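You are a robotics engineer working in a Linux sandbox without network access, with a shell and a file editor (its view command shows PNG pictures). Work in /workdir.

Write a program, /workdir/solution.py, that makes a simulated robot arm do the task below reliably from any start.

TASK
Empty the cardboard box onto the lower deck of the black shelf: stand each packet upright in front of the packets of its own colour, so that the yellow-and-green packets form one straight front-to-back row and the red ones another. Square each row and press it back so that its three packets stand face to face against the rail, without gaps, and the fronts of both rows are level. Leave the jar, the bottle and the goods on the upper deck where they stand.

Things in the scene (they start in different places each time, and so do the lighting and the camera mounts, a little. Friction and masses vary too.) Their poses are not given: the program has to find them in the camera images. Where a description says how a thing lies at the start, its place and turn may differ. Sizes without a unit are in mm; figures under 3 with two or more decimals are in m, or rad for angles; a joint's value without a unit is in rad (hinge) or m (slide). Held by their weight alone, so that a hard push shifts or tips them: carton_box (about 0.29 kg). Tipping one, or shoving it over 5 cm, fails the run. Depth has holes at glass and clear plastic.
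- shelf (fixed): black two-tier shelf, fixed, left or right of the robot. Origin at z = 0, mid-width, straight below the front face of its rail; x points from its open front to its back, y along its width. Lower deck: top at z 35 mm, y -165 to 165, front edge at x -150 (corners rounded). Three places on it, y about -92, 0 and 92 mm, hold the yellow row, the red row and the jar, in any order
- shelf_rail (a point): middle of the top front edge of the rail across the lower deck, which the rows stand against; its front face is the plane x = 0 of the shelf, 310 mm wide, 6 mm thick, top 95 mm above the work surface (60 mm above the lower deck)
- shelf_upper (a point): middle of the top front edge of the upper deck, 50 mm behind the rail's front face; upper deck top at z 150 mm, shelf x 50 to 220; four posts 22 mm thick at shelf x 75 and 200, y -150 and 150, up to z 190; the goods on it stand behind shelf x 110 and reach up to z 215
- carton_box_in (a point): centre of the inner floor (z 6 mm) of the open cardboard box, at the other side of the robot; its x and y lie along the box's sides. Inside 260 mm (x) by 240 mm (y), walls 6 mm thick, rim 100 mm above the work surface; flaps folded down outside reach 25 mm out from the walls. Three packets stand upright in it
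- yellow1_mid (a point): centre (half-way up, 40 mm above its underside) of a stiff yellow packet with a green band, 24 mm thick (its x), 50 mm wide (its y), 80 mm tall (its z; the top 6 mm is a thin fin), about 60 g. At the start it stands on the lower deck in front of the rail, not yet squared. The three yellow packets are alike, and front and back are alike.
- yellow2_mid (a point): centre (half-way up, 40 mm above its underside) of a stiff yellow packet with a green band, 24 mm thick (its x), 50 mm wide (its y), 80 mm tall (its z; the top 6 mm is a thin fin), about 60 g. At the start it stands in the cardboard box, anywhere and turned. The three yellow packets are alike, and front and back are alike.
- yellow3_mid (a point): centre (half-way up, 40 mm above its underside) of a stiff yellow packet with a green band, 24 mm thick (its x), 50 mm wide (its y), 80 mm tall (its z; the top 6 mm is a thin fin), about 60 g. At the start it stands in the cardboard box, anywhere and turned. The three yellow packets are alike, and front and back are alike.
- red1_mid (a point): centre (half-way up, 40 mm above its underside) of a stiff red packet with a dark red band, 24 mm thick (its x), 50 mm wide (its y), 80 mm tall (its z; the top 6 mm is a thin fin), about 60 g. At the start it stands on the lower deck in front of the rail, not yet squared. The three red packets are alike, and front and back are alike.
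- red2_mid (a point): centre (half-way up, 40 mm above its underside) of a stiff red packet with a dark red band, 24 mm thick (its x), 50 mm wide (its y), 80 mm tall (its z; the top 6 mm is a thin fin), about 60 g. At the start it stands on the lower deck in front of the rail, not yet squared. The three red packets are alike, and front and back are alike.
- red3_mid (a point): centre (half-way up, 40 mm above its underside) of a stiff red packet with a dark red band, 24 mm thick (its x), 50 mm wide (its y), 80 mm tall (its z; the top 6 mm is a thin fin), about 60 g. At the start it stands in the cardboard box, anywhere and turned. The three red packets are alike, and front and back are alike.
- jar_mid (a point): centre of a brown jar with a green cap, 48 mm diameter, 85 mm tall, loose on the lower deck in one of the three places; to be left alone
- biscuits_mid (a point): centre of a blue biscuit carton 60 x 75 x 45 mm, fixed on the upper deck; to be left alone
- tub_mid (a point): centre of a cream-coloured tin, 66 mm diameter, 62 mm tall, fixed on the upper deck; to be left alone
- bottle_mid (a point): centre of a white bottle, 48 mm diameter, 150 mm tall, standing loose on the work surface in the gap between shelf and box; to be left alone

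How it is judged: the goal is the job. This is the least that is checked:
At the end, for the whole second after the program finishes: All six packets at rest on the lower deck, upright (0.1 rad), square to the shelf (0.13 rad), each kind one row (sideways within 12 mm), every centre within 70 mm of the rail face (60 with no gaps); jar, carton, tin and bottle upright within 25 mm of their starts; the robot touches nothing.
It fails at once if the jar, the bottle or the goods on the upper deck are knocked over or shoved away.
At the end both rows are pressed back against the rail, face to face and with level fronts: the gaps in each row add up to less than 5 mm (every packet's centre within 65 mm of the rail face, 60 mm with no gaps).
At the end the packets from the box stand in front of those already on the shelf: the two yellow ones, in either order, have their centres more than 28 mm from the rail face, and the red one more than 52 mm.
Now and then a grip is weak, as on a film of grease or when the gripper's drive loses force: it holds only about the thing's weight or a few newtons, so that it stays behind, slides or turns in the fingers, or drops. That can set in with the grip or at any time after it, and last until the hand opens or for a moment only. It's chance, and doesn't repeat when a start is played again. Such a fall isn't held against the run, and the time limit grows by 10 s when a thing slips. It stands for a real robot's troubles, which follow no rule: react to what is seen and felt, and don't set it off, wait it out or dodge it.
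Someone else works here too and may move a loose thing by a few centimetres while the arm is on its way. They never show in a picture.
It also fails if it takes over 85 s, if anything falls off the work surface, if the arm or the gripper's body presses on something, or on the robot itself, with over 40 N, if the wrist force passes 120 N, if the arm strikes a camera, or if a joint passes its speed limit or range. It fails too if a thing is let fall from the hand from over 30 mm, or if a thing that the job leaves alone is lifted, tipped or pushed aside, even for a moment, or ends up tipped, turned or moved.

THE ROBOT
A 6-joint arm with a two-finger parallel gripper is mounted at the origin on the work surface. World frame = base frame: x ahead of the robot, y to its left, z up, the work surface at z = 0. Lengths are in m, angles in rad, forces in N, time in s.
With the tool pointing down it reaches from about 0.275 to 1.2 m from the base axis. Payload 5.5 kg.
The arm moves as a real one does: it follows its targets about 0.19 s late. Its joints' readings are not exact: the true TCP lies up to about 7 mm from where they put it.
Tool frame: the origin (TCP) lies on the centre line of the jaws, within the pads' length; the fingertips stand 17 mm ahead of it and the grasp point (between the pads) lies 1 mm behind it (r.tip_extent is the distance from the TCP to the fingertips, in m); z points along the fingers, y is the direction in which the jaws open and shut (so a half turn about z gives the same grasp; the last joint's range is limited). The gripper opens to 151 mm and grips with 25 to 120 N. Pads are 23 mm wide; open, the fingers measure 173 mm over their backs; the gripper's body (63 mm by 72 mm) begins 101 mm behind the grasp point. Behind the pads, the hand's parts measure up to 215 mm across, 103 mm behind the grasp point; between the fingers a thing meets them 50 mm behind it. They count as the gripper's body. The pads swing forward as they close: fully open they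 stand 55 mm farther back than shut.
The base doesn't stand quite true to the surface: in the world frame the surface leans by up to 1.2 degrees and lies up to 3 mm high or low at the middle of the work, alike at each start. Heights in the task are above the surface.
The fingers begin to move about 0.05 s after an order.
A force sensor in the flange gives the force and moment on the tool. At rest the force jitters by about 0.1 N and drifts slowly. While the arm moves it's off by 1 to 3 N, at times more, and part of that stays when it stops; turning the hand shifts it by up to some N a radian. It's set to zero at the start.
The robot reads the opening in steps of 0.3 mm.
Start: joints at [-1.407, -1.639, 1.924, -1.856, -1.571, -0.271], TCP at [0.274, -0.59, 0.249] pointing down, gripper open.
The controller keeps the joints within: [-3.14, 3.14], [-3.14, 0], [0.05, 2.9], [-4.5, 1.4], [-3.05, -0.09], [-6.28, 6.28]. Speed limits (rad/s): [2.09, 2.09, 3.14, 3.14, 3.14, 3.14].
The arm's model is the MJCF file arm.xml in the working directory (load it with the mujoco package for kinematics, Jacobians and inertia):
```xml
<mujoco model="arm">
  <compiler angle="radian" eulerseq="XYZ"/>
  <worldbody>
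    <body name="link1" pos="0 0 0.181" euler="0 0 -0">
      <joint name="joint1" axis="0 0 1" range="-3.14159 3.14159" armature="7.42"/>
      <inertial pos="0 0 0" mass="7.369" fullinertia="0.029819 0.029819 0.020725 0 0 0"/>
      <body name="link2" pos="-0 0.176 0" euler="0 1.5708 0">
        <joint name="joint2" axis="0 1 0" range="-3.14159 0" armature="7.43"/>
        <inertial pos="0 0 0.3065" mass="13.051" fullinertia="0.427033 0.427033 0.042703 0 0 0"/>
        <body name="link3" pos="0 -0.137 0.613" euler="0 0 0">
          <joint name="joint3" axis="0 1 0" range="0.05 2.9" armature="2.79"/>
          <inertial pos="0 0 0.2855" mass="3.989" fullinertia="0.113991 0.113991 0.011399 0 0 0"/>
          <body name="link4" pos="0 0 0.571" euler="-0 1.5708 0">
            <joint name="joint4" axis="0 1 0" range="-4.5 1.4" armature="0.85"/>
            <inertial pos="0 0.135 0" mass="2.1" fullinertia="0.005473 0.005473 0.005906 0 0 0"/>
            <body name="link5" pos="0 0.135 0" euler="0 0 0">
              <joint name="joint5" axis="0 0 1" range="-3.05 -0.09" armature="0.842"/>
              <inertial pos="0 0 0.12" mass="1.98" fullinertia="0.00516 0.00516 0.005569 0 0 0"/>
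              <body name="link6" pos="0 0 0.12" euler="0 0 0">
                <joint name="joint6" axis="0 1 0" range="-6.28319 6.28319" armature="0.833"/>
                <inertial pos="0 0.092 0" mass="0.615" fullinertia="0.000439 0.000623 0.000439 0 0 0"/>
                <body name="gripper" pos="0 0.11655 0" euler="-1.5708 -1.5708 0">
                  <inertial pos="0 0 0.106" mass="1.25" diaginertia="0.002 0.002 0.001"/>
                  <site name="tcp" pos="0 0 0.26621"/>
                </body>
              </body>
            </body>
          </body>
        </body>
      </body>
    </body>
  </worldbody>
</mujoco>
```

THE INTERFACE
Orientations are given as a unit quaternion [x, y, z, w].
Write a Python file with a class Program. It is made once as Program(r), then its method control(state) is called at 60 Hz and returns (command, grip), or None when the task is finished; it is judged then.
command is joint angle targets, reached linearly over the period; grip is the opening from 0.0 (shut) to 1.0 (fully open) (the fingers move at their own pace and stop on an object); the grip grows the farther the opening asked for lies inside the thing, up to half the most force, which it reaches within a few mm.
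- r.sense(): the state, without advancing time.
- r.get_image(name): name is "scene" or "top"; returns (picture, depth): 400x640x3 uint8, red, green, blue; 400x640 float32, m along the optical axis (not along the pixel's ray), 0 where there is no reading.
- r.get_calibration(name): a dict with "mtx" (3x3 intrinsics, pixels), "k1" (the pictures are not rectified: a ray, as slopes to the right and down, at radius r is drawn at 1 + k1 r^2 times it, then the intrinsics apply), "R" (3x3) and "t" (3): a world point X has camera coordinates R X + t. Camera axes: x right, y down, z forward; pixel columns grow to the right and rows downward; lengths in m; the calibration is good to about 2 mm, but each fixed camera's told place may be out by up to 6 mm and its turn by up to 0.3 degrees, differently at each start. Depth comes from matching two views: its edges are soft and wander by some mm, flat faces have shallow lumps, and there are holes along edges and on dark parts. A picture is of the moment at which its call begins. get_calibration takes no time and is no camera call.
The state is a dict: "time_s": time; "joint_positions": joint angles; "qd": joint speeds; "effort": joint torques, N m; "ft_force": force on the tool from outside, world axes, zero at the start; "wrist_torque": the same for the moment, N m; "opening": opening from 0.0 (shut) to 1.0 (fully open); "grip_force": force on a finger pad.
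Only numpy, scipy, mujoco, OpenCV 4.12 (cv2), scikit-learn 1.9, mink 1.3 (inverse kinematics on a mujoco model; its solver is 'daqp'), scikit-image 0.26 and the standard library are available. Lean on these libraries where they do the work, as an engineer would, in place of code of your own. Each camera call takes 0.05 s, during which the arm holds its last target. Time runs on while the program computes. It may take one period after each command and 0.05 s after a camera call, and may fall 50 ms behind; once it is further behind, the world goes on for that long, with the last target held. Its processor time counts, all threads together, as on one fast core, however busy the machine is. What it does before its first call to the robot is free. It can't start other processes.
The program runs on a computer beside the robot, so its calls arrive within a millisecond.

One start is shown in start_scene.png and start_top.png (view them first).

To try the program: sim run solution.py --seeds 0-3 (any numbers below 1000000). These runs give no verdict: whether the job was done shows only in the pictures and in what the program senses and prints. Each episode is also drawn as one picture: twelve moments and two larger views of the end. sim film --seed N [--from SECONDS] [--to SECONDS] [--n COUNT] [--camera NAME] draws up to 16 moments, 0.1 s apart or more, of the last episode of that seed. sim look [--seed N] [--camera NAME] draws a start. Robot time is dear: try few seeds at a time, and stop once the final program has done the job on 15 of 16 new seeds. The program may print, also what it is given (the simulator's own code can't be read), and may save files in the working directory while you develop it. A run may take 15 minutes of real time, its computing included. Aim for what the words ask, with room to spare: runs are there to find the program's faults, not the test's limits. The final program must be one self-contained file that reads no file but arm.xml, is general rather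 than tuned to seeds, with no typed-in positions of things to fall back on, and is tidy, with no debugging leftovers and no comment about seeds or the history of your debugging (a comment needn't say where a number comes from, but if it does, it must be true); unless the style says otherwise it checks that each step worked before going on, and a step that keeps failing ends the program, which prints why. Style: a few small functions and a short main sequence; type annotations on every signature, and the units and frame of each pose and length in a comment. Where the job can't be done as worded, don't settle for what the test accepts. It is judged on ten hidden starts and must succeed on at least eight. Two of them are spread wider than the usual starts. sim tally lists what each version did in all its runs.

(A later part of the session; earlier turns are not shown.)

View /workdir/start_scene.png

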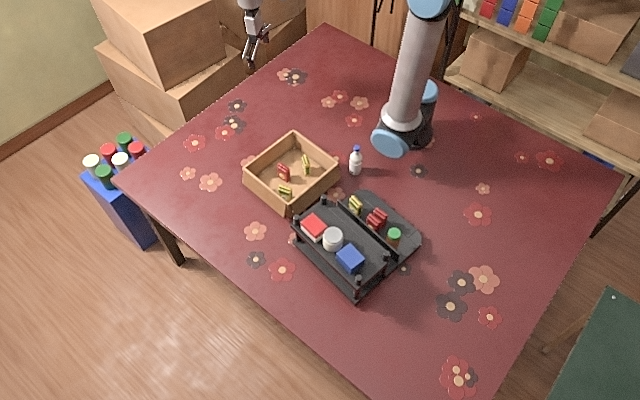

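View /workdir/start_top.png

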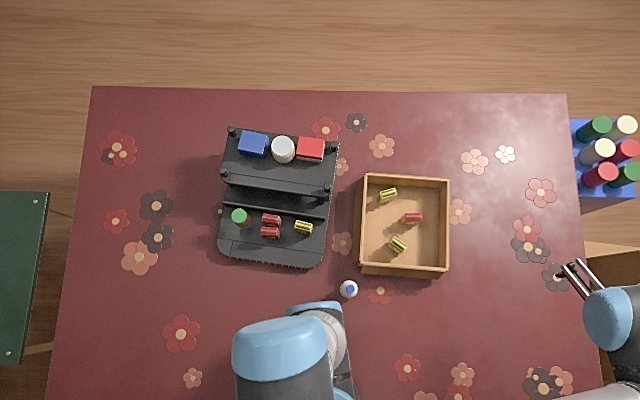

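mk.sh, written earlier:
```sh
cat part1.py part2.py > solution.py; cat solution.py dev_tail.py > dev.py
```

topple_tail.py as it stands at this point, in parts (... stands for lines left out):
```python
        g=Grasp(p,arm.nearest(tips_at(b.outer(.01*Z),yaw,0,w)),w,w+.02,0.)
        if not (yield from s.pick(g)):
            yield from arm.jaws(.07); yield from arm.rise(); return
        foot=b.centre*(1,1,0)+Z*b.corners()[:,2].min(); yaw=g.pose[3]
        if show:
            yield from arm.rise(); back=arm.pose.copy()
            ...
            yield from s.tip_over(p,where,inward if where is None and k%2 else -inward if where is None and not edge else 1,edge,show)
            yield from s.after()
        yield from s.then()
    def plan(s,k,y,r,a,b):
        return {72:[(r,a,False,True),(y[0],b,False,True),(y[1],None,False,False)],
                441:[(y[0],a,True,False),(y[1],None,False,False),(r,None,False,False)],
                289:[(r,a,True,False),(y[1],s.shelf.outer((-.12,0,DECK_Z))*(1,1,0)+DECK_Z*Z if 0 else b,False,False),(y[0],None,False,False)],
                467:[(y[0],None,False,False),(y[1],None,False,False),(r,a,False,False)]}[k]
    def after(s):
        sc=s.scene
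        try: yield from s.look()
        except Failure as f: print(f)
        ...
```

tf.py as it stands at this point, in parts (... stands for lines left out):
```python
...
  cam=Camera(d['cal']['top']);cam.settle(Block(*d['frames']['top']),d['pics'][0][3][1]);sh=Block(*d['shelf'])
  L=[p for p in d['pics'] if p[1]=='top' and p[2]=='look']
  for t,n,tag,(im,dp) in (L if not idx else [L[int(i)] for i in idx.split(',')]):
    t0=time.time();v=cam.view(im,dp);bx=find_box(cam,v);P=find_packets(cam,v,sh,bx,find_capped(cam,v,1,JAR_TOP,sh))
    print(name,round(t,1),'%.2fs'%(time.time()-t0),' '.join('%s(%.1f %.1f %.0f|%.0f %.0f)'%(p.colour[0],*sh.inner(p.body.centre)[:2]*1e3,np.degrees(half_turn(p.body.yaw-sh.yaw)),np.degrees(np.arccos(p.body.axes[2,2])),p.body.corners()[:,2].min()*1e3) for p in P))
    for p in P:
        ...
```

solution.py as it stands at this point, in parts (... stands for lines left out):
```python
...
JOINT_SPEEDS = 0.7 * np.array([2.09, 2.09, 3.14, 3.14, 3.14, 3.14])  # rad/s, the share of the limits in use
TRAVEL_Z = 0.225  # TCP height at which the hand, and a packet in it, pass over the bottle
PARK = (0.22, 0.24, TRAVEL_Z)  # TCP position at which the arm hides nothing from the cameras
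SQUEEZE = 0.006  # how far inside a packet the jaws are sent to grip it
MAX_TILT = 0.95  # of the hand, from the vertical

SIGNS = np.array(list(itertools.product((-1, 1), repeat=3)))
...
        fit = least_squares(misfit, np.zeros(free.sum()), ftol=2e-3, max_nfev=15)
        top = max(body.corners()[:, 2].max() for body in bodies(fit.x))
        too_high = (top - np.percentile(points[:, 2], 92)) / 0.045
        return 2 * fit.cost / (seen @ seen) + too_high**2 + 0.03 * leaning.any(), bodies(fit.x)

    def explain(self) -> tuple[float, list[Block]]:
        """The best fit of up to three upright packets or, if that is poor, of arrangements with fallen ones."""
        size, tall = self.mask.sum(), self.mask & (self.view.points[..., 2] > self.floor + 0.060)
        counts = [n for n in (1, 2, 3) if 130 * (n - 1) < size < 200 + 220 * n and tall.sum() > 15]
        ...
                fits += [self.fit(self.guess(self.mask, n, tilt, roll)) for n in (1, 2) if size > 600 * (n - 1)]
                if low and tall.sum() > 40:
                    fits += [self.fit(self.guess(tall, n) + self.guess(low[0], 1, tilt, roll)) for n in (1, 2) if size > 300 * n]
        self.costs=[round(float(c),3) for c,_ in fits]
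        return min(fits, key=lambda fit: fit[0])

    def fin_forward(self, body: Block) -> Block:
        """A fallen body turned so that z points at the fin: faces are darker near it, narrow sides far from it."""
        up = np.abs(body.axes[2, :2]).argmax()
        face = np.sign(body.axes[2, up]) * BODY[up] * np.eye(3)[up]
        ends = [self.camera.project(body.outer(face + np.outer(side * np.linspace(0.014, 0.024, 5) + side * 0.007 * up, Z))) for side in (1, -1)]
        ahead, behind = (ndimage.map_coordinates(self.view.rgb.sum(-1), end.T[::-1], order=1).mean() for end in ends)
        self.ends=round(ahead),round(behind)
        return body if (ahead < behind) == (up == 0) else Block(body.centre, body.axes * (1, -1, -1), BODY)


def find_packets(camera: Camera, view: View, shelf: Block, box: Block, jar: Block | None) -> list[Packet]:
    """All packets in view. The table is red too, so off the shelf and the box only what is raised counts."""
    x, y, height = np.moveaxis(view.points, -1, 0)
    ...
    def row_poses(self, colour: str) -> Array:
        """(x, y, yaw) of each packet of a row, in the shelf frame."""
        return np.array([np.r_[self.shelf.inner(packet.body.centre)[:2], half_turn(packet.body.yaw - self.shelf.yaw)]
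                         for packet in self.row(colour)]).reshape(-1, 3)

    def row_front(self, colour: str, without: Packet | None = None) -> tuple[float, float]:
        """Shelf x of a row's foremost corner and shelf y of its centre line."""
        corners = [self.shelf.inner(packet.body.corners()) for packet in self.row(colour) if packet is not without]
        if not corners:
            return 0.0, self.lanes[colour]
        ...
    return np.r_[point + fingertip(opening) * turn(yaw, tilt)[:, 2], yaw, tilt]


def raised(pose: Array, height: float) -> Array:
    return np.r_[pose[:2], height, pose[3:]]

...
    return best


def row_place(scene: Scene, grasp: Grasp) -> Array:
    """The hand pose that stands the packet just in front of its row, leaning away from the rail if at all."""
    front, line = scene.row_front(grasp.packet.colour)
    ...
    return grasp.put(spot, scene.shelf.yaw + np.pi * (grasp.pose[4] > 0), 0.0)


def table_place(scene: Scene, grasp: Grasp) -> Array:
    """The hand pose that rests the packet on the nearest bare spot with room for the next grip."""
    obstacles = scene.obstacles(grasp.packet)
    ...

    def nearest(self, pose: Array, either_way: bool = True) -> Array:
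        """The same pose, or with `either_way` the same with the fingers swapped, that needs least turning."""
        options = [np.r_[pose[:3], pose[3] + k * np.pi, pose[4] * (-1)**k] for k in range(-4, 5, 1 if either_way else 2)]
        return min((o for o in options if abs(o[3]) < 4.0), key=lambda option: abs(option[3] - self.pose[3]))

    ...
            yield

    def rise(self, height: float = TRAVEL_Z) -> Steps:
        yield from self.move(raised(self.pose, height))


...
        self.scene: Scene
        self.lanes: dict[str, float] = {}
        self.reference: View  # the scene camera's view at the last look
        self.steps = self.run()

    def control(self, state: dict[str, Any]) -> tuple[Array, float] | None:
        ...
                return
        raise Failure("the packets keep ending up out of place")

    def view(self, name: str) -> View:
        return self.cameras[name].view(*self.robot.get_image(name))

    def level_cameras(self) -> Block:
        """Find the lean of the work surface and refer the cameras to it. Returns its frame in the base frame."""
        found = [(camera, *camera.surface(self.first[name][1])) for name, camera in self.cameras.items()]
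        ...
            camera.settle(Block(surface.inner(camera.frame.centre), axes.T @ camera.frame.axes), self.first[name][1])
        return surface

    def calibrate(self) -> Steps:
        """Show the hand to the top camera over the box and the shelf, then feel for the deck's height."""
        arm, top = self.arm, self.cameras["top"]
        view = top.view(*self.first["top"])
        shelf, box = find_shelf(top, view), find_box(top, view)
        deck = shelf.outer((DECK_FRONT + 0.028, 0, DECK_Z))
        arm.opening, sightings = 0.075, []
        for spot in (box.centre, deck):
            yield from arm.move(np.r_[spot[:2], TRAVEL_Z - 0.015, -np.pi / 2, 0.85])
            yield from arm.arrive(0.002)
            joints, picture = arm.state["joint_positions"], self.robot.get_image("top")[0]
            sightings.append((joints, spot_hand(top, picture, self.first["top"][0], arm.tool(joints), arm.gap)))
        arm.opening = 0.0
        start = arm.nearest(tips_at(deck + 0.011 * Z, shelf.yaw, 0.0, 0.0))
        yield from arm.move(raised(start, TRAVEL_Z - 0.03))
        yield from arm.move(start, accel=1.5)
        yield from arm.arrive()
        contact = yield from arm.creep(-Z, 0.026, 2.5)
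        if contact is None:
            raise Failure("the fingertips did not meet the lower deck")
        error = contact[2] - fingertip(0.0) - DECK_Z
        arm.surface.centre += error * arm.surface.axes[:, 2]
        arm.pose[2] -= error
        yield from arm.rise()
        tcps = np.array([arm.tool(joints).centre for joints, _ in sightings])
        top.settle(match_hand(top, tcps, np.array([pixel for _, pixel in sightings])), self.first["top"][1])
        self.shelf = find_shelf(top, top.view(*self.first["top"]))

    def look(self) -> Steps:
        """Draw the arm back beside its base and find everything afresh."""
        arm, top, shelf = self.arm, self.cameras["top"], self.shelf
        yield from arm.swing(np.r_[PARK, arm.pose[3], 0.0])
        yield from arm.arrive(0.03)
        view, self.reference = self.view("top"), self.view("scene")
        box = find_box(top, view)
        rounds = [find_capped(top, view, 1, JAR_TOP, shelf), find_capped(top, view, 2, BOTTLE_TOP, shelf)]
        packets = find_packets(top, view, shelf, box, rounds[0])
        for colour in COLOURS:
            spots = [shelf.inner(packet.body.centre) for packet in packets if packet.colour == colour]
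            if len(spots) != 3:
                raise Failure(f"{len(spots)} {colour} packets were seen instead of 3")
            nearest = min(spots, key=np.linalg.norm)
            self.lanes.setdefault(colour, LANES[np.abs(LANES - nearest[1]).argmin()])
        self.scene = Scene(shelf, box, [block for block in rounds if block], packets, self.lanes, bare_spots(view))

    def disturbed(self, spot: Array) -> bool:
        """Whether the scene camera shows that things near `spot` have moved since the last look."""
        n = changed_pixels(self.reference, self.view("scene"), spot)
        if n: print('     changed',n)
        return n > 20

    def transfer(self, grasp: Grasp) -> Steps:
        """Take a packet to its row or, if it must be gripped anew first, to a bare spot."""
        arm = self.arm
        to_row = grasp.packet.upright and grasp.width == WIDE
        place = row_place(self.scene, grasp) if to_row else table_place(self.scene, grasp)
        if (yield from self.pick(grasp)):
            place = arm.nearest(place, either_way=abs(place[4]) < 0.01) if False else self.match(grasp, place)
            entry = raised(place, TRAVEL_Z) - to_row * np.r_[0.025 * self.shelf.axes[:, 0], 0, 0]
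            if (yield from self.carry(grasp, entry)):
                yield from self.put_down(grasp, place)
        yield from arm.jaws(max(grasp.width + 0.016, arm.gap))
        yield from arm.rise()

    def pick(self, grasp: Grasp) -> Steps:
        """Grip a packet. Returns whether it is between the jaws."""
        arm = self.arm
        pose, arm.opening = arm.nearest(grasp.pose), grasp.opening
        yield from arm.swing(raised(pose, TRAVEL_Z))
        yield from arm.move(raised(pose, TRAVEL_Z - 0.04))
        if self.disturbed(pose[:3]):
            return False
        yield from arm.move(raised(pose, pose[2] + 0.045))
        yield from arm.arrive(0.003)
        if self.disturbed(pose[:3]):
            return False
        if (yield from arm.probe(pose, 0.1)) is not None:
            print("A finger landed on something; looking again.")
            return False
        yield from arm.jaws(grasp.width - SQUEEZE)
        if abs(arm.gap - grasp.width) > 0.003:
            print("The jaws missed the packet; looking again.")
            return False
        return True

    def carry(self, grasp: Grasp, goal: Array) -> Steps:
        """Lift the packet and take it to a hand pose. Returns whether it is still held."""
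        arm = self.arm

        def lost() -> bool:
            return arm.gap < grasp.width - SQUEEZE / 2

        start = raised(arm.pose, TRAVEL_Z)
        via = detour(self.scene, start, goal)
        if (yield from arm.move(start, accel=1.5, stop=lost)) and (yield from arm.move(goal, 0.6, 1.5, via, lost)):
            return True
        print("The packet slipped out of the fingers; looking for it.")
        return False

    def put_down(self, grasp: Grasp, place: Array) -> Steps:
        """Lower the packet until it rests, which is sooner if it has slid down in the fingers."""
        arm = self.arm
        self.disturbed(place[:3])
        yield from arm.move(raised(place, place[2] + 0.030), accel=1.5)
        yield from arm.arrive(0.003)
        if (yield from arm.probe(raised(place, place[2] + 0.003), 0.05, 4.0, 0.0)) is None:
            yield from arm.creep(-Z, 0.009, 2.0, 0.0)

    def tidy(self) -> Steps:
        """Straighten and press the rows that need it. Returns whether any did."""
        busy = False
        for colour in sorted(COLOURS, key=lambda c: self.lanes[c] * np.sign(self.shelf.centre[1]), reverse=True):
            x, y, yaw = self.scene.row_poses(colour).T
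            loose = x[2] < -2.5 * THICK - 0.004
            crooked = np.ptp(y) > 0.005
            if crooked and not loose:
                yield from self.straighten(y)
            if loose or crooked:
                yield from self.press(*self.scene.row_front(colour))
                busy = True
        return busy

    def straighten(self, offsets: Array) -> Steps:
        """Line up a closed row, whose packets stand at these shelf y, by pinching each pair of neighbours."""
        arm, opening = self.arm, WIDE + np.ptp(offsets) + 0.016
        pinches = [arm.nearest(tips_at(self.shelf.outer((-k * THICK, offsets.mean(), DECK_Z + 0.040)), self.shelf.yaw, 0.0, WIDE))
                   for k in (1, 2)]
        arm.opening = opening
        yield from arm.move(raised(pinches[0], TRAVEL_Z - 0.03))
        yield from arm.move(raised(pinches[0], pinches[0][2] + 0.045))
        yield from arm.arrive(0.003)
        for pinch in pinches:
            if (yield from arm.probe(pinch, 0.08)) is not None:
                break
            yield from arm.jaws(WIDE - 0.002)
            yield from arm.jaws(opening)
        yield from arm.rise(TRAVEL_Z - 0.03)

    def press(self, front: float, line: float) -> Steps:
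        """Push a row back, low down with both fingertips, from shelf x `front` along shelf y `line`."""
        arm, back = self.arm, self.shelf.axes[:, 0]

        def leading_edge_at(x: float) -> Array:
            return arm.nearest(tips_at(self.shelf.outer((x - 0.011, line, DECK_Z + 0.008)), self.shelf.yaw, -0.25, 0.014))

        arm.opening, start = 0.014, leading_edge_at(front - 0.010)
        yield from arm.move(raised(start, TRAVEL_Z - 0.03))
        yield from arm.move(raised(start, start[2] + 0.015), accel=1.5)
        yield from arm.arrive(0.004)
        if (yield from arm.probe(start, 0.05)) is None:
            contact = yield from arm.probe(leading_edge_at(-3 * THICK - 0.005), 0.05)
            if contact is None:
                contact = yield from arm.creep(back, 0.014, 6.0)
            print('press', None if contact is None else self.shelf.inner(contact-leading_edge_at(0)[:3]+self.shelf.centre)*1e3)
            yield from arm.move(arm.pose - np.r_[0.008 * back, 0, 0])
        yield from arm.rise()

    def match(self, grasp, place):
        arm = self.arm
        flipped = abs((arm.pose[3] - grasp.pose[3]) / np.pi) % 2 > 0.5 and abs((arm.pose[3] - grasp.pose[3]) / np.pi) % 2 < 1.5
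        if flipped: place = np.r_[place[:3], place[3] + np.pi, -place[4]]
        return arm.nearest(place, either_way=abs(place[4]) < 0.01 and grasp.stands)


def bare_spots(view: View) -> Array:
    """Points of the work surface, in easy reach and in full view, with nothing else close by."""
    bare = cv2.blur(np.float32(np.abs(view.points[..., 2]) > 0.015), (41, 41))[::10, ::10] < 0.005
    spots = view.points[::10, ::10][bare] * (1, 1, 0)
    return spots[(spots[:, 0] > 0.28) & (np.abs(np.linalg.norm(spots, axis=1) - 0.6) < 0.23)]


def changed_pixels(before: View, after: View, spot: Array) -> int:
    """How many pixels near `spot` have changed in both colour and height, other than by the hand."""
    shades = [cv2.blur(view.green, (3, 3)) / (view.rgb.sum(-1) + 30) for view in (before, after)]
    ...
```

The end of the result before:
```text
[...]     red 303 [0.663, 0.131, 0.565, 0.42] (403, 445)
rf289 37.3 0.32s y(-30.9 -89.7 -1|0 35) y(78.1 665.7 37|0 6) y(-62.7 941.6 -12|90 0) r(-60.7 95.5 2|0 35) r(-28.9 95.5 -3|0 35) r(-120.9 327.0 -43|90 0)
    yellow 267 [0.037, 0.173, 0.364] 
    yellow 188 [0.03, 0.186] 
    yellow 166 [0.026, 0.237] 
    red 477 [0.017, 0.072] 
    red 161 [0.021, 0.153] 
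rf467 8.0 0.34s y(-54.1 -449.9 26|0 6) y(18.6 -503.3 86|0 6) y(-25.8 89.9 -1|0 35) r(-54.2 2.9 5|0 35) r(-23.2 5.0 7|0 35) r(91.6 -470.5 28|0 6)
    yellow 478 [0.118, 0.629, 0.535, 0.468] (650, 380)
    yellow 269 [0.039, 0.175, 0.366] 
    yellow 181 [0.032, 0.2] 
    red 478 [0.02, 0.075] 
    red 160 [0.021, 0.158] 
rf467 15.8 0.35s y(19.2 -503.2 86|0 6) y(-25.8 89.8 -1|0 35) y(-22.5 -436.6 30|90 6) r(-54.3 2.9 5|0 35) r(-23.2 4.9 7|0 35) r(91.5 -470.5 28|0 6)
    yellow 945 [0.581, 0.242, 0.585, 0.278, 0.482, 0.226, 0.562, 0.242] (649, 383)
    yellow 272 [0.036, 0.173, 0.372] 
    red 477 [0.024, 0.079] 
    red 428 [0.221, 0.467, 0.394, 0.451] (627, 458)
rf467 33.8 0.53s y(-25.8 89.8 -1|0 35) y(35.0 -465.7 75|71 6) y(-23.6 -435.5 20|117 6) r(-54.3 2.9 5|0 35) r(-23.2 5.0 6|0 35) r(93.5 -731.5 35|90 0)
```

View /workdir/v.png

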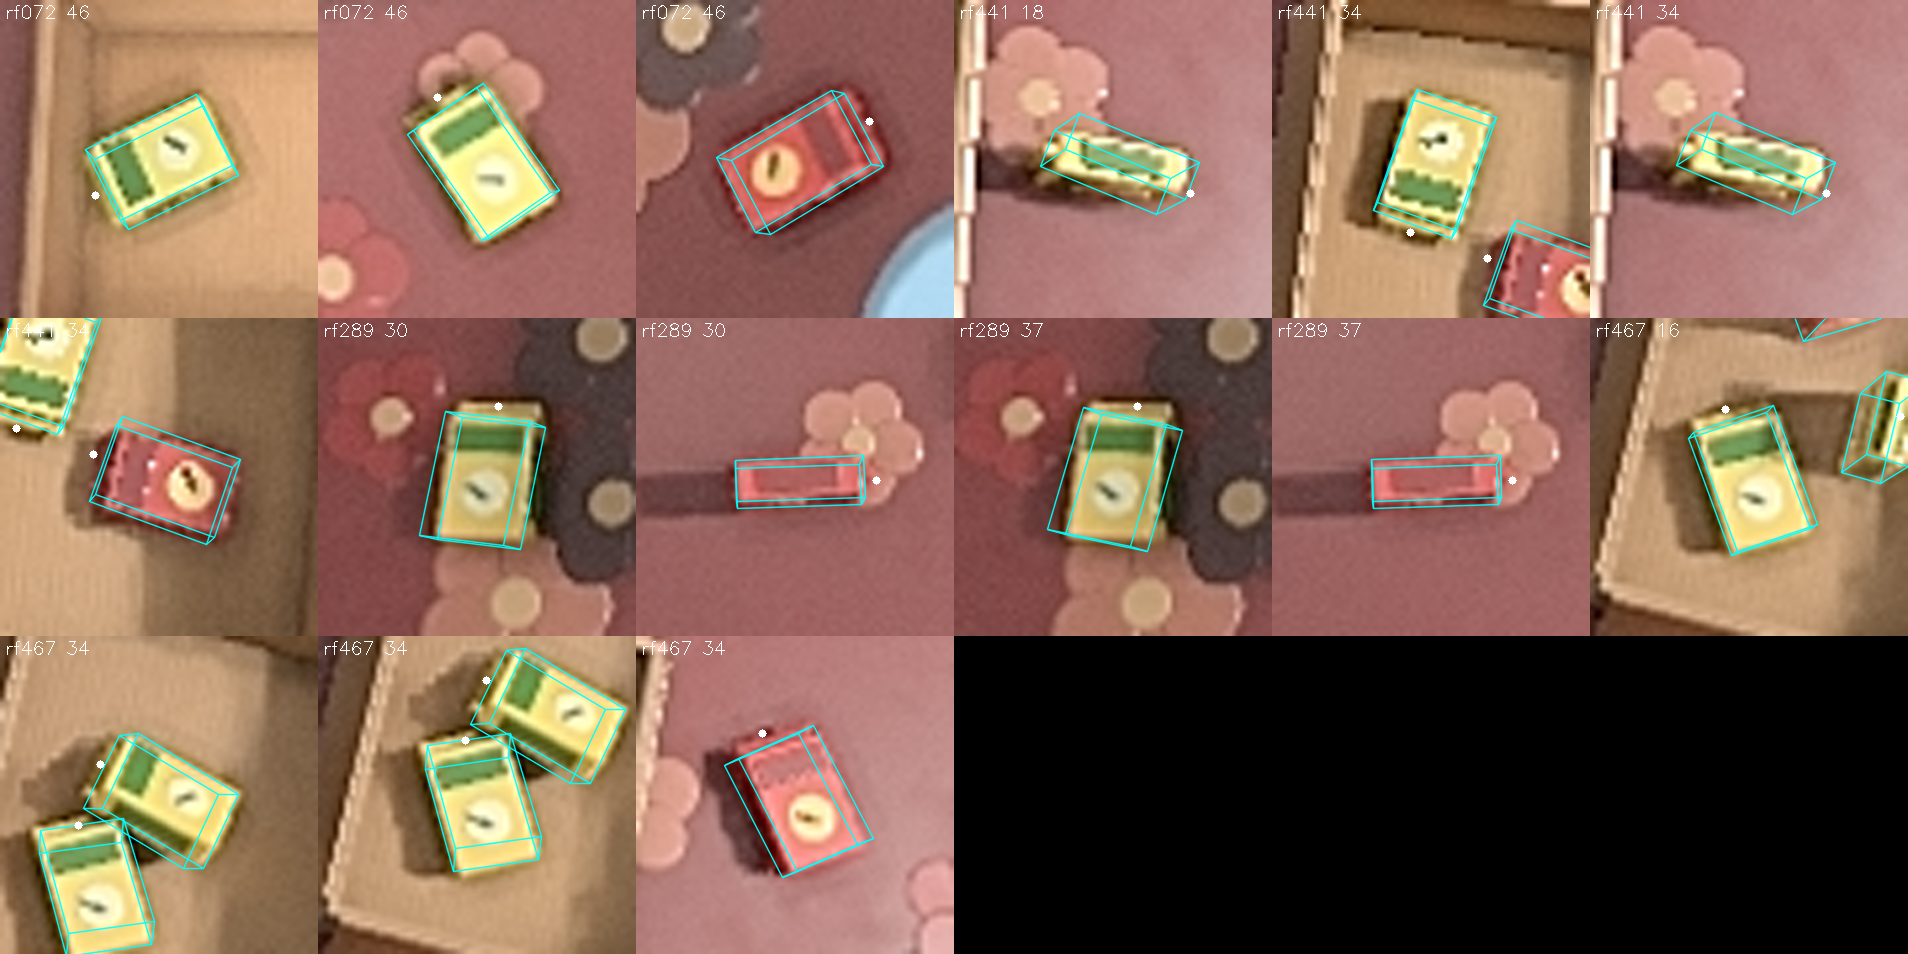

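```bash
cd /workdir; python - <<'E'
s=open('part1.py').read()
s=s.replace('''    def explain(self) -> tuple[float, list[Block]]:
        """The best fit of up to three upright packets or, if that is poor, of arrangements with fallen ones."""''','''    def readings(self) -> list[tuple[float, list[Block]]]:
        """Fits of no packet, of up to three upright ones and, if those are poor, of arrangements with fallen ones."""''')
s=s.replace('''        self.costs=[round(float(c),3) for c,_ in fits]
        return min(fits, key=lambda fit: fit[0])
''','''        if DEBUG: print('   ',size,[round(float(c),3) for c,_ in fits])
        best = [min((fit for fit in fits if len(fit[1]) == n), key=lambda fit: fit[0], default=None) for n in (1, 2, 3)]
        return [(0.25, [])] + [(cost, [self.fin_forward(body) for body in bodies]) for cost, bodies in filter(None, best)]
''').replace("        self.ends=round(ahead),round(behind)\n","").replace("0.03 * leaning.any()","0.05 * leaning.any()")
s=s.replace('''        up = np.abs(body.axes[2, :2]).argmax()
''','''        if body.axes[2, 2] > 0.8:
            return body
        up = np.abs(body.axes[2, :2]).argmax()
''')
a=s.index("def find_packets")
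s=s[:a]+'''def find_packets(camera: Camera, view: View, shelf: Block, box: Block, jar: Block | None, held: str) -> list[Packet]:
    """All packets in view, preferring readings with three of a colour, or two of the one `held` in the hand."""
    x, y, height = np.moveaxis(view.points, -1, 0)
    floor = floor_under(view.points, shelf, box)
    possible = ((height > 0.012) | (floor > 0)) & (height < 0.135) & (np.hypot(x, y) < REACH)
    table_red = cv2.medianBlur(np.clip(-view.green, 0, 255).astype(np.uint8), 51) * (floor == 0)
    packets = []
    for colour, (sign, share) in COLOURS.items():
        coloured = possible & (cv2.blur(sign * view.green, (3, 3)) > share * view.rgb.sum(-1) + 5)
        tint = np.maximum(sign * view.green - table_red * (sign < 0), 0)
        masks = [mask for mask in blobs(ndimage.binary_fill_holes(coloured), 70, 5)
                 if jar is None or jar.distance(camera.at_height(mask, JAR_TOP).mean(0)) > 0.005]
        patches = [Patch(camera, view, mask, tint, float(np.median(floor[mask])), shelf.axes[:, 0]) for mask in masks[:5]]

        def misfit(choice: tuple[tuple[float, list[Block]], ...]) -> float:
            missing = 3 - (colour == held) - sum(len(bodies) for _, bodies in choice)
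            return sum(cost for cost, _ in choice) + 0.15 * missing if missing >= 0 else np.inf

        best = min(itertools.product(*(patch.readings() for patch in patches)), key=misfit)
        packets += [Packet(colour, body) for _, bodies in best for body in bodies]
    return packets
'''
s=s.replace("SQUEEZE = 0.006","SQUEEZE = 0.008")
open('part1.py','w').write(s)

s=open('part2.py').read()
# move the two view helpers to the perception part
a=s.index("\n\ndef bare_spots"); helpers=s[a:]; s=s[:a]
helpers=helpers.replace("spot: Array) -> int","spot: Array, radius: float) -> int").replace("< 0.09)","< radius)").replace("near `spot`","within `radius` of `spot`")
s=helpers+s
s=s.replace('''def raised(''','''def swapped(pose: Array, half_turns: int) -> Array:
    """The same hand pose after some half turns about the tool axis; an odd number swaps the fingers."""
    return np.r_[pose[:3], pose[3] + half_turns * np.pi, pose[4] * (-1.0)**half_turns]


def raised(''')
s=s.replace("options = [np.r_[pose[:3], pose[3] + k * np.pi, pose[4] * (-1)**k] for k in range(-4, 5, 1 if either_way else 2)]","options = [swapped(pose, k) for k in range(-6, 7, 1 if either_way else 2)]")
a=s.index("def row_place"); b=s.index("def table_place")
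s=s[:a]+'''def row_place(scene: Scene, grasp: Grasp) -> Array | None:
    """The hand pose that stands the packet just in front of its row, or None if it cannot go there yet."""
    front, line = scene.row_front(grasp.packet.colour)
    spot = scene.shelf.outer((max(front - 0.010 - THICK / 2, DECK_FRONT + 0.016), line, DECK_Z))
    pose = grasp.put(spot, scene.shelf.yaw + np.pi * (grasp.pose[4] > 0), 0.0)  # any lean is away from the rail
    loose = scene.rounds + [packet.body for packet in scene.strays() if packet is not grasp.packet]
    column = spot + np.outer((0.01, 0.04), Z)
    free = clearance(pose, WIDE + 0.014, loose) > 0.002 and all(block.distance(column).min() > 0.028 for block in loose)
    return pose if free and grasp.packet.upright and grasp.width == WIDE else None


'''+s[b:]
a=s.index("    def calibrate")
s=s[:a]+'''    def calibrate(self) -> Steps:
        """Show the hand to the top camera over the box and over the shelf, and shift the camera to agree."""
        arm, top = self.arm, self.cameras["top"]
        picture, depth = self.first["top"]
        view = top.view(picture, depth)
        shelf = find_shelf(top, view)
        deck, sightings = shelf.outer((DECK_FRONT + 0.028, 0, DECK_Z)), []
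        for spot in sorted((find_box(top, view).centre, deck), key=lambda spot: spot[1]):
            arm.opening = 0.075
            yield from arm.swing(np.r_[spot[:2], TRAVEL_Z - 0.015, -np.pi / 2, 0.85])
            yield from arm.arrive(0.001)
            joints = arm.state["joint_positions"]
            sightings.append((joints, spot_hand(top, self.robot.get_image("top")[0], picture, arm.tool(joints), arm.gap)))
            if spot is deck:
                yield from self.feel_height(deck, shelf.yaw)
        tcps = np.array([arm.tool(joints).centre for joints, _ in sightings])
        top.settle(match_hand(top, tcps, np.array([pixel for _, pixel in sightings])), depth)
        self.shelf = find_shelf(top, top.view(picture, depth))

    def feel_height(self, spot: Array, yaw: float) -> Steps:
        """Touch a spot on the lower deck and lift the surface frame to agree."""
        arm = self.arm
        arm.opening, start = 0.0, arm.nearest(tips_at(spot + 0.011 * Z, yaw, 0.0, 0.0))
        yield from arm.move(raised(start, TRAVEL_Z - 0.03))
        yield from arm.move(start, accel=1.5)
        yield from arm.arrive()
        contact = yield from arm.creep(-Z, 0.026, 2.5)
        if contact is None:
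            raise Failure("the fingertips did not meet the lower deck")
        error = contact[2] - fingertip(0.0) - DECK_Z
        arm.surface.centre += error * arm.surface.axes[:, 2]
        arm.pose[2] -= error
        yield from arm.rise()

    def look(self, held: str = "") -> Steps:
        """Draw the arm back beside its base and find everything afresh, but for a packet of colour `held`."""
        arm, top, shelf = self.arm, self.cameras["top"], self.shelf
        yield from arm.swing(np.r_[PARK, arm.pose[3], 0.0])
        yield from arm.arrive(0.03)
        shots = {name: self.robot.get_image(name) for name in self.cameras}
        view, self.reference = (self.cameras[name].view(*shots[name]) for name in ("top", "scene"))
        box, jar = find_box(top, view), find_capped(top, view, 1, JAR_TOP, shelf)
        rounds = list(filter(None, (jar, find_capped(top, view, 2, BOTTLE_TOP, shelf))))
        packets = find_packets(top, view, shelf, box, jar, held)
        for packet in packets:
            x, y, _ = shelf.inner(packet.body.centre)
            if DECK_FRONT < x < 0 and abs(y) < SHELF_HALF_WIDTH:
                self.lanes.setdefault(packet.colour, LANES[np.abs(LANES - y).argmin()])
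        if len(self.lanes) < len(COLOURS):
            raise Failure("the shelf does not show a packet of each colour")
        self.scene = Scene(shelf, box, rounds, packets, self.lanes, bare_spots(view))

    def disturbed(self, spot: Array, radius: float = 0.09) -> bool:
        """Whether the scene camera shows that things near `spot` have moved since the last look.

        An alarm that the next look did not bear out, so that the hand came to the same spot again, is not repeated.
        """
        if np.linalg.norm(spot - self.alarm) < 0.003:
            return False
        n = changed_pixels(self.reference, self.cameras["scene"].view(*self.robot.get_image("scene")), spot, radius)
        if n: print('     changed', n)
        if n < 20:
            return False
        print("Something has been moved; looking again.")
        self.alarm = spot
        return True

    def transfer(self, grasp: Grasp) -> Steps:
        """Take a packet to its row or, if it must be gripped anew first, to a bare spot."""
        arm = self.arm
        self.pressed.discard(grasp.packet.colour)
        pose = arm.nearest(grasp.pose)
        half_turns = round((pose[3] - grasp.pose[3]) / np.pi)

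        def lost() -> bool:
            return arm.gap < grasp.width - 0.7 * SQUEEZE

        held = yield from self.pick(pose, grasp.width, grasp.opening)
        while held:
            place = row_place(self.scene, grasp)
            ahead = 0.025 * self.shelf.axes[:, 0] * (place is not None)
            place = swapped(table_place(self.scene, grasp) if place is None else place, half_turns)
            place = arm.nearest(place, either_way=grasp.packet.upright and place[4] == 0)
            held = yield from self.carry(raised(place, TRAVEL_Z) - np.r_[ahead, 0, 0], lost)
            if held and self.disturbed(place[:3]):
                yield from self.look(grasp.packet.colour)
                continue
            if not (held and (yield from self.put_down(place, lost))):
                print("The packet slipped out of the fingers; looking for it.")
            break
        yield from arm.jaws(max(grasp.width + 0.014, arm.gap))
        yield from arm.rise()

    def pick(self, pose: Array, width: float, opening: float) -> Steps:
        """Come down to a hand pose with this opening and grip. Returns whether the packet is between the jaws."""
        arm = self.arm
        arm.opening = opening
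        yield from arm.swing(raised(pose, TRAVEL_Z))
        if self.disturbed(pose[:3]):
            return False
        yield from arm.move(raised(pose, pose[2] + 0.045))
        yield from arm.arrive(0.01)
        if self.disturbed(pose[:3]):
            return False
        if (yield from arm.probe(pose, 0.1)) is not None:
            print("A finger landed on something; looking again.")
            return False
        yield from arm.jaws(width - SQUEEZE)
        if abs(arm.gap - width) > SQUEEZE / 2:
            print("The jaws missed the packet; looking again.")
            return False
        return True

    def carry(self, goal: Array, lost: Callable[[], bool]) -> Steps:
        """Lift the packet and take it to a hand pose. Returns whether it is still held."""
        start = raised(self.arm.pose, TRAVEL_Z)
        via = detour(self.scene, start, goal)
        return (yield from self.arm.move(start, accel=1.5, stop=lost)) and (yield from self.arm.move(goal, 0.6, 1.5, via, lost))

    def put_down(self, place: Array, lost: Callable[[], bool]) -> Steps:
        """Lower the packet until it rests, sooner if it has slid in the fingers. Returns whether it was still held."""
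        arm = self.arm
        if not ((yield from arm.move(raised(place, place[2] + 0.038), accel=1.5, stop=lost)) and (yield from arm.arrive(0.008, lost))):
            return False
        if (yield from arm.probe(raised(place, place[2] + 0.004), 0.06, 5.0, 0.0)) is None:
            yield from arm.creep(-Z, 0.010, 2.0, 0.0)
        return True

    def tidy(self) -> Steps:
        """Straighten and press the rows that need it. Returns whether any did."""
        busy = False
        for colour in sorted(COLOURS, key=self.lanes.get):
            if len(self.scene.row(colour)) < 3:
                raise Failure(f"a {colour} packet is nowhere to be seen")
            x, y, yaw = self.scene.row_poses(colour).T
            loose = x[2] < -2.5 * THICK - 0.0045
            straight = np.ptp(y) < (0.0045 if self.arm.state["time_s"] < POLISH_UNTIL else 0.009) and np.abs(yaw).max() < 0.11
            if colour in self.pressed and straight and not loose:
                continue
            busy = True
            if not straight and x[2] > -2.5 * THICK - 0.008:
                yield from self.straighten(y)
            elif self.disturbed(self.shelf.outer((x[2], y[2], 0)), 0.045):
                break
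            if (yield from self.press(*self.scene.row_front(colour))):
                self.pressed.add(colour)
        yield from self.arm.rise()
        return busy

'''+s[s.index("    def straighten"):s.index("    def press")]+'''    def press(self, front: float, line: float) -> Steps:
        """Push a row back from shelf x `front` along shelf y `line`. Returns whether it closed against the rail.

        Both fingertips push, low down so that nothing tips, and the hand leans away to keep its links clear.
        """
        arm, back = self.arm, self.shelf.axes[:, 0]

        def leading_edge_at(x: float) -> Array:
            return arm.nearest(tips_at(self.shelf.outer((x - 0.011, line, DECK_Z + 0.008)), self.shelf.yaw, -0.25, 0.014))

        arm.opening, start, contact = 0.014, leading_edge_at(front - 0.010), None
        yield from arm.move(raised(start, TRAVEL_Z - 0.03))
        yield from arm.move(raised(start, start[2] + 0.012), accel=1.5)
        yield from arm.arrive(0.006)
        if (yield from arm.probe(start, 0.06)) is None:
            contact = yield from arm.probe(leading_edge_at(-3 * THICK - 0.005), 0.06)
            if contact is None:
                contact = yield from arm.creep(back, 0.014, 6.0)
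            yield from arm.move(arm.pose - np.r_[0.008 * back, 0, 0])
        yield from arm.rise(TRAVEL_Z - 0.03)
        print('press', None if contact is None else (contact - leading_edge_at(0)[:3]) @ back * 1e3)
        return contact is not None and abs((contact - leading_edge_at(-3 * THICK)[:3]) @ back) < 0.0045
'''
a=s.index("    def view(self, name"); b=s.index("    def level_cameras"); s=s[:a]+s[b:]
s=s.replace('''        self.steps = self.run()''','''        self.alarm = np.zeros(3)  # where the scene camera last saw a change
        self.pressed: set[str] = set()  # the rows that were felt to close against the rail
        self.steps = self.run()''')
s=s.replace('''    def row_front(self, colour: str, without: Packet | None = None)''','''    def row_front(self, colour: str)''').replace("for packet in self.row(colour) if packet is not without]","for packet in self.row(colour)]")
s=s.replace('''        yield from self.move(raised(self.pose, height))''','''        """Move straight up to at least this TCP height."""
        if self.pose[2] < height - 0.001:
            yield from self.move(raised(self.pose, height))''')
open('part2.py','w').write(s)
s=open('part1.py').read()
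s=s.replace("MAX_TILT =","POLISH_UNTIL = 70.0  # after this time there is none left to mend a row that is only slightly crooked\nMAX_TILT =")
open('part1.py','w').write(s)

s=open('dev_tail.py').read()
a=s.index("    def pick(");b=s.index("    def put_down")
s=s[:a]+'''    def transfer(s,g):
        print(s.T(),'  plan',g.packet.colour,g.pose[:3]*1e3,'tilt %.2f lean %.2f w %.0f open %.0f room %.1f'%(g.pose[4],g.lean,g.width*1e3,g.opening*1e3,g.room*1e3))
        yield from super().transfer(g)
    def pick(s,*a):
        ok=yield from super().pick(*a)
        print(s.T(),'  picked gap %.1f F %.0f'%(s.arm.gap*1e3,s.arm.state['grip_force']),ok); return ok
'''+s[b:]
open('dev_tail.py','w').write(s)
s=open('topple_tail.py').read()
s=s.replace("s.pick(g)","s.pick(g.pose,g.width,g.opening)")
s=s.replace("        foot=b.centre","""        if RAMP:
            for o in (.046,.047,.048,.0485,.049,.0495,.042):
                arm.opening=o-(WIDE-w)
                for _ in range(14): yield
                print('ramp',o,round(arm.gap*1e3,1),round(arm.state['grip_force'],1))
        foot=b.centre""")
a=s.index("    def plan");s="RAMP=True\n"+s[:a]+'''    def plan(s,k,y,r,a,b):
        return {72:[(y[1],None,False,False)],441:[(y[0],a,True,False)],289:[(r,a,False,False)],467:[(y[0],None,False,False)]}[k]
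    def after(s): yield
    def calibrate(s):
        if not hasattr(s,'shelf'): yield from super().calibrate()
    def then(s): yield from _Dev.run(s)
'''
open('topple_tail.py','w').write(s)
E
sed -i 's/JAR_TOP,sh))/JAR_TOP,sh),"")/' tf.py; sh mk.sh; python tf.py rf289:-1 rf467:-1 rf441:-1| grep rf;  cat solution.py dev_tail.py topple_tail.py > top.py; sim run top.py --seeds 1-2 | cut -c1-200
```

```text
rf289 37.3 0.29s y(-59.3 935.9 -13|90 0) y(-30.9 -89.7 -1|0 35) y(78.1 665.7 37|0 6) r(-60.7 95.5 2|0 35) r(-28.9 95.5 -3|0 35) r(-120.9 327.0 -43|90 0)
rf467 33.8 0.54s y(37.8 -467.4 70|90 6) y(-21.7 -437.7 24|90 6) y(-25.8 89.8 -1|0 35) r(-54.3 2.9 5|0 35) r(-23.2 5.0 6|0 35) r(93.5 -731.5 35|90 0)
rf441 34.5 0.30s y(83.6 -481.0 -19|90 6) y(-25.4 -1.2 -3|0 35) y(33.6 -761.4 -61|90 0) r(11.2 -554.7 71|90 6) r(-59.1 -92.3 3|0 35) r(-26.0 -91.8 7|0 35)
seed 1: stopped at 85.00 s: out of time (85.0 s, 2.04 s of it while the program computed)
  peaks (forces smoothed over 0.04 s; joint_speed as a share of its limit): {'wrist_N': 26.2, 'joint_speed': 0.68}
  printed:
    id 072
    8.0 cal [ 4.1 -7.3  5.8] dz -0.4 shelf [ 627.5 -170.5] 7.8
    9.3 yS(-33.3 -92.3 -2) yw(531.0 253.7 23) yw(665.6 261.7 -60) rS(-59.8 -0.1 3) rS(-22.5 -3.3 -4) rw(603.9 165.5 -58) | [586 -84] [364   2] [599 206]
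    12.8   picked gap 48.4 F 63 True
    ramp 0.046 48.4 62.7
    ramp 0.047 48.4 62.7
    ramp 0.048 48.4 60.7
    ramp 0.0485 48.8 47.3
    ramp 0.049 49.1 34.4
    ramp 0.0495 49.5 22.2
    ramp 0.042 48.4 62.2
    17.7 yw!90(641.7 280.4 -62) yS(-33.4 -92.3 -2) yw(530.9 253.7 23) rS(-59.8 -0.1 4) rS(-22.6 -3.2 -4) rw(603.9 165.6 -58) | [586 -86] [364   1] [599 206]
    17.7   plan yellow [530.9 253.7  62. ] tilt 0.00 lean 0.00 w 50 open 74 room 17.7
    21.4   picked gap 48.8 F 62 True
    25.9   put [-68.2 -92.3  91. ] dz 3.0 gap 48.8 F 62
    28.2 yS(-68.3 -92.2 5) yS(-32.8 -92.4 -2) yw!90(641.7 280.1 -62) rS(-59.8 -0.1 4) rS(-22.5 -3.3 -4) rw(604.1 165.6 -58) | [587 -85] [363   2] [599 206]
    28.2   plan red [604.1 165.6  62. ] tilt 0.00 lean 0.00 w 50 open 74 room 28.8
    31.5   picked gap 48.4 F 63 True
    36.2   put [-95.4  -1.7  91. ] dz 1.8 gap 48.4 F 62
    38.3 yS(-68.4 -92.4 5) yS(-32.8 -92.4 -2) yw!90(641.6 280.1 -62) rS(-93.1 -2.1 -1) rS(-60.0 -0.3 3) rS(-22.5 -3.4 -4) | [587 -85] [365   1] [599 206]
    38.3   plan yellow [641.9 279.7  26.1] tilt -0.35 lean 1.57 w 50 open 74 room 8.8
    41.7   picked gap 47.7 F 63 True
    46.0   put [ 83.6 625.7  20.1] dz 0.1 gap 47.7 F 62
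    48.0 yS(-68.4 -92.3 5) yS(-32.8 -92.4 -2) yw!90(623.6 460.0 -58) rS(-93.1 -2.0 -1) rS(-60.0 -0.4 3) rS(-22.6 -3.4 -4) | [587 -85] [364   2] [599 206]
    48.0   plan yellow [616.5 471.2  21.3] tilt 0.80 lean 1.57 w 50 open 74 room 75.7
         changed 17
    51.6   picked gap 47.7 F 62 True
         changed 84
    Something has been moved; looking again.
    54.9 yS(-68.4 -92.4 5) yS(-32.8 -92.4 -2) rS(-93.1 -2.1 -1) rS(-60.0 -0.4 3) rS(-22.5 -3.4 -4) | [586 -84] [363   3] [600 206]
    58.6   put [ 91.1 621.8  50.3] dz 6.4 gap 47.7 F 62
    60.8 yS(-68.3 -92.4 5) yS(-32.7 -92.4 -2) yw(617.9 455.8 -15) rS(-93.3 -2.1 -2) rS(-60.1 -0.3 2) rS(-22.7 -3.4 -5) | [588 -86] [363   2] [600 207]
    60.8   plan yellow [617.9 455.8  56. ] tilt 0.00 lean 0.00 w 50 open 74 room 80.0
    64.0   picked gap 48.4 F 64 True
    69.2   put [-104.4  -92.4   91. ] dz 2.8 gap 48.4 F 63
    71.5 yS(-102.2 -92.6 3) yS(-67.6 -93.3 -1) yS(-32.9 -92.6 -3) rS(-93.1 -2.1 -1) rS(-60.0 -0.4 3) rS(-22.5 -3.4 -4) | [587 -84] [364   2] [600 206]
    press -71.39833042264817
    press -70.98649510180772
seed 2: stopped at 82.33 s: the program stopped with an error, or used up its computing time (82.33 s, 1.53 s of it while the program computed)
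  peaks (forces smoothed over 0.04 s; joint_speed as a share of its limit): {'wrist_N': 38.92, 'joint_speed': 0.68}
  printed:
    Traceback (most recent call last):
      File "/workdir/top.py", line 1065, in control
        if c is None: print('end',s.T()); s.dump()
                                          ~~~~~~^^
      File "/workdir/top.py", line 1060, in dump
        pickle.dump(dict(pics=s.rr.pics,log=s.log,cal={n:s.rr.get_calibration(n) for n in s.cameras},frames={n:(c.frame.centre,c.frame.axes) for n,c in s.cameras.items()},shelf=(s.shelf.centre,s.shelf
        ~~~~~~~~~~~^^^^^^^^^^^^^^^^^^^^^^^^^^^^^^^^^^^^^^^^^^^^^^^^^^^^^^^^^^^^^^^^^^^^^^^^^^^^^^^^^^^^^^^^^^^^^^^^^^^^^^^^^^^^^^^^^^^^^^^^^^^^^^^^^^^^^^^^^^^^^^^^^^^^^^^^^^^^^^^^^^^^^^^^^^^^^^^^^^^^^
    OSError: [Errno 27] File too large
    id 441
    7.3 cal [-6.8  1.9 -0.5] dz -1.2 shelf [557.9 318.3] -6.1
    8.1 yS(-25.4 -0.9 -3) yw(621.4 -181.8 -19) yw(537.8 -159.8 -13) rS(-59.1 -92.0 4) rS(-26.2 -91.5 6) rw(493.4 -270.6 75) | [540 411] [448  22] [ 533 -207]
    12.2   picked gap 21.6 F 61 True
    ramp 0.046 21.6 60.9
    ramp 0.047 21.6 60.9
    ramp 0.048 22.3 46.5
    ramp 0.0485 22.7 35.4
    ramp 0.049 23.0 24.1
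    ramp 0.0495 23.7 12.6
    ramp 0.042 21.6 60.5
    19.6 yS(-25.4 -0.8 -3) yw!90(509.4 -447.5 -71) yw(537.5 -159.9 -14) rS(-59.2 -92.1 3) rS(-26.3 -91.6 6) rw(493.4 -270.8 74) | [540 412] [447  22] [ 533 -207]
    19.6   plan yellow [ 502.4 -461.4   28.2] tilt 0.80 lean 1.57 w 24 open 48 room 78.9
    24.9   picked gap 22.3 F 60 True
         changed 19
    28.5   put [ -36.7 -851.2   52.5] dz 14.3 gap 22.3 F 61
    30.9 yS(-25.4 -0.9 -3) yw(537.6 -159.9 -14) yw(432.4 -525.8 -24) rS(-59.2 -92.1 3) rS(-26.1 -91.5 7) rw(493.2 -270.7 74) | [539 412] [447  22] [ 533 -207]
    30.9   plan yellow [ 537.6 -159.9   62. ] tilt 0.00 lean 0.00 w 50 open 74 room 14.6
    34.5   picked gap 48.8 F 63 True
    The packet slipped out of the fingers; looking for it.
    36.9 yS(-25.5 -1.0 -3) yw(536.3 -160.4 -14) yw(432.3 -525.5 -24) rS(-59.1 -92.1 4) rS(-26.3 -91.6 6) rw(493.5 -270.9 74) | [539 411] [447  22] [ 533 -207]
    36.9   plan yellow [ 536.3 -160.4   62. ] tilt 0.00 lean 0.00 w 50 open 74 room 15.3
    40.5   picked gap 48.8 F 63 True
    45.6   put [-60.8  -1.   91. ] dz 3.5 gap 48.4 F 68
    47.1 yS(-58.3 -1.3 -4) yS(-25.6 -0.5 -2) yw(432.3 -525.5 -24) rS(-59.2 -92.1 3) rS(-26.2 -91.6 6) rw(493.5 -270.6 75) | [538 413] [449  22] [ 533 -207]
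    47.1   plan yellow [ 432.3 -525.5   56. ] tilt 0.00 lean 0.00 w 50 open 74 room 80.0
         changed 13
    51.6   picked gap 48.8 F 62 True
    58.0   put [-93.9  -0.9  91. ] dz -2.1 gap 48.8 F 62
    59.6 yS(-93.0 -0.8 -5) yS(-58.1 -0.4 -3) yS(-25.2 0.2 -2) rS(-59.1 -92.1 4) rS(-26.3 -91.6 7) rw(493.6 -270.7 75) | [539 412] [447  22] [ 533 -207]
    59.6   plan red [ 493.6 -270.7   62. ] tilt 0.00 lean 0.00 w 50 open 74 room 27.6
    63.8   picked gap 49.1 F 62 True
    69.5   put [-94.6 -91.8  91. ] dz -0.8 gap 48.8 F 62
    71.0 yS(-92.7 0.2 -6) yS(-58.2 -0.5 -3) yS(-25.4 0.1 -2) rS(-91.4 -92.1 -3) rS(-60.2 -92.3 3) rS(-26.3 -91.3 7) | [539 412] [449  22] [ 533 -207]
    press -71.91691861487938
    press -71.94771868191283
    82.1 yS(-58.6 -0.6 -1) yS(-34.8 -1.4 -1) yS(-11.0 -1.0 -1) rS(-58.6 -91.7 -4) rS(-34.8 -93.3 -4) rS(-10.7 -90.9 -4) | [540 411] [447  23] [ 534 -207]
    Done: both rows stand square against the rail.
    end 82.1
seed 1 drawn, picture: /workdir/pics/film_27_1.png
seed 2 drawn, picture: /workdir/pics/film_27_2.png
2 run
```

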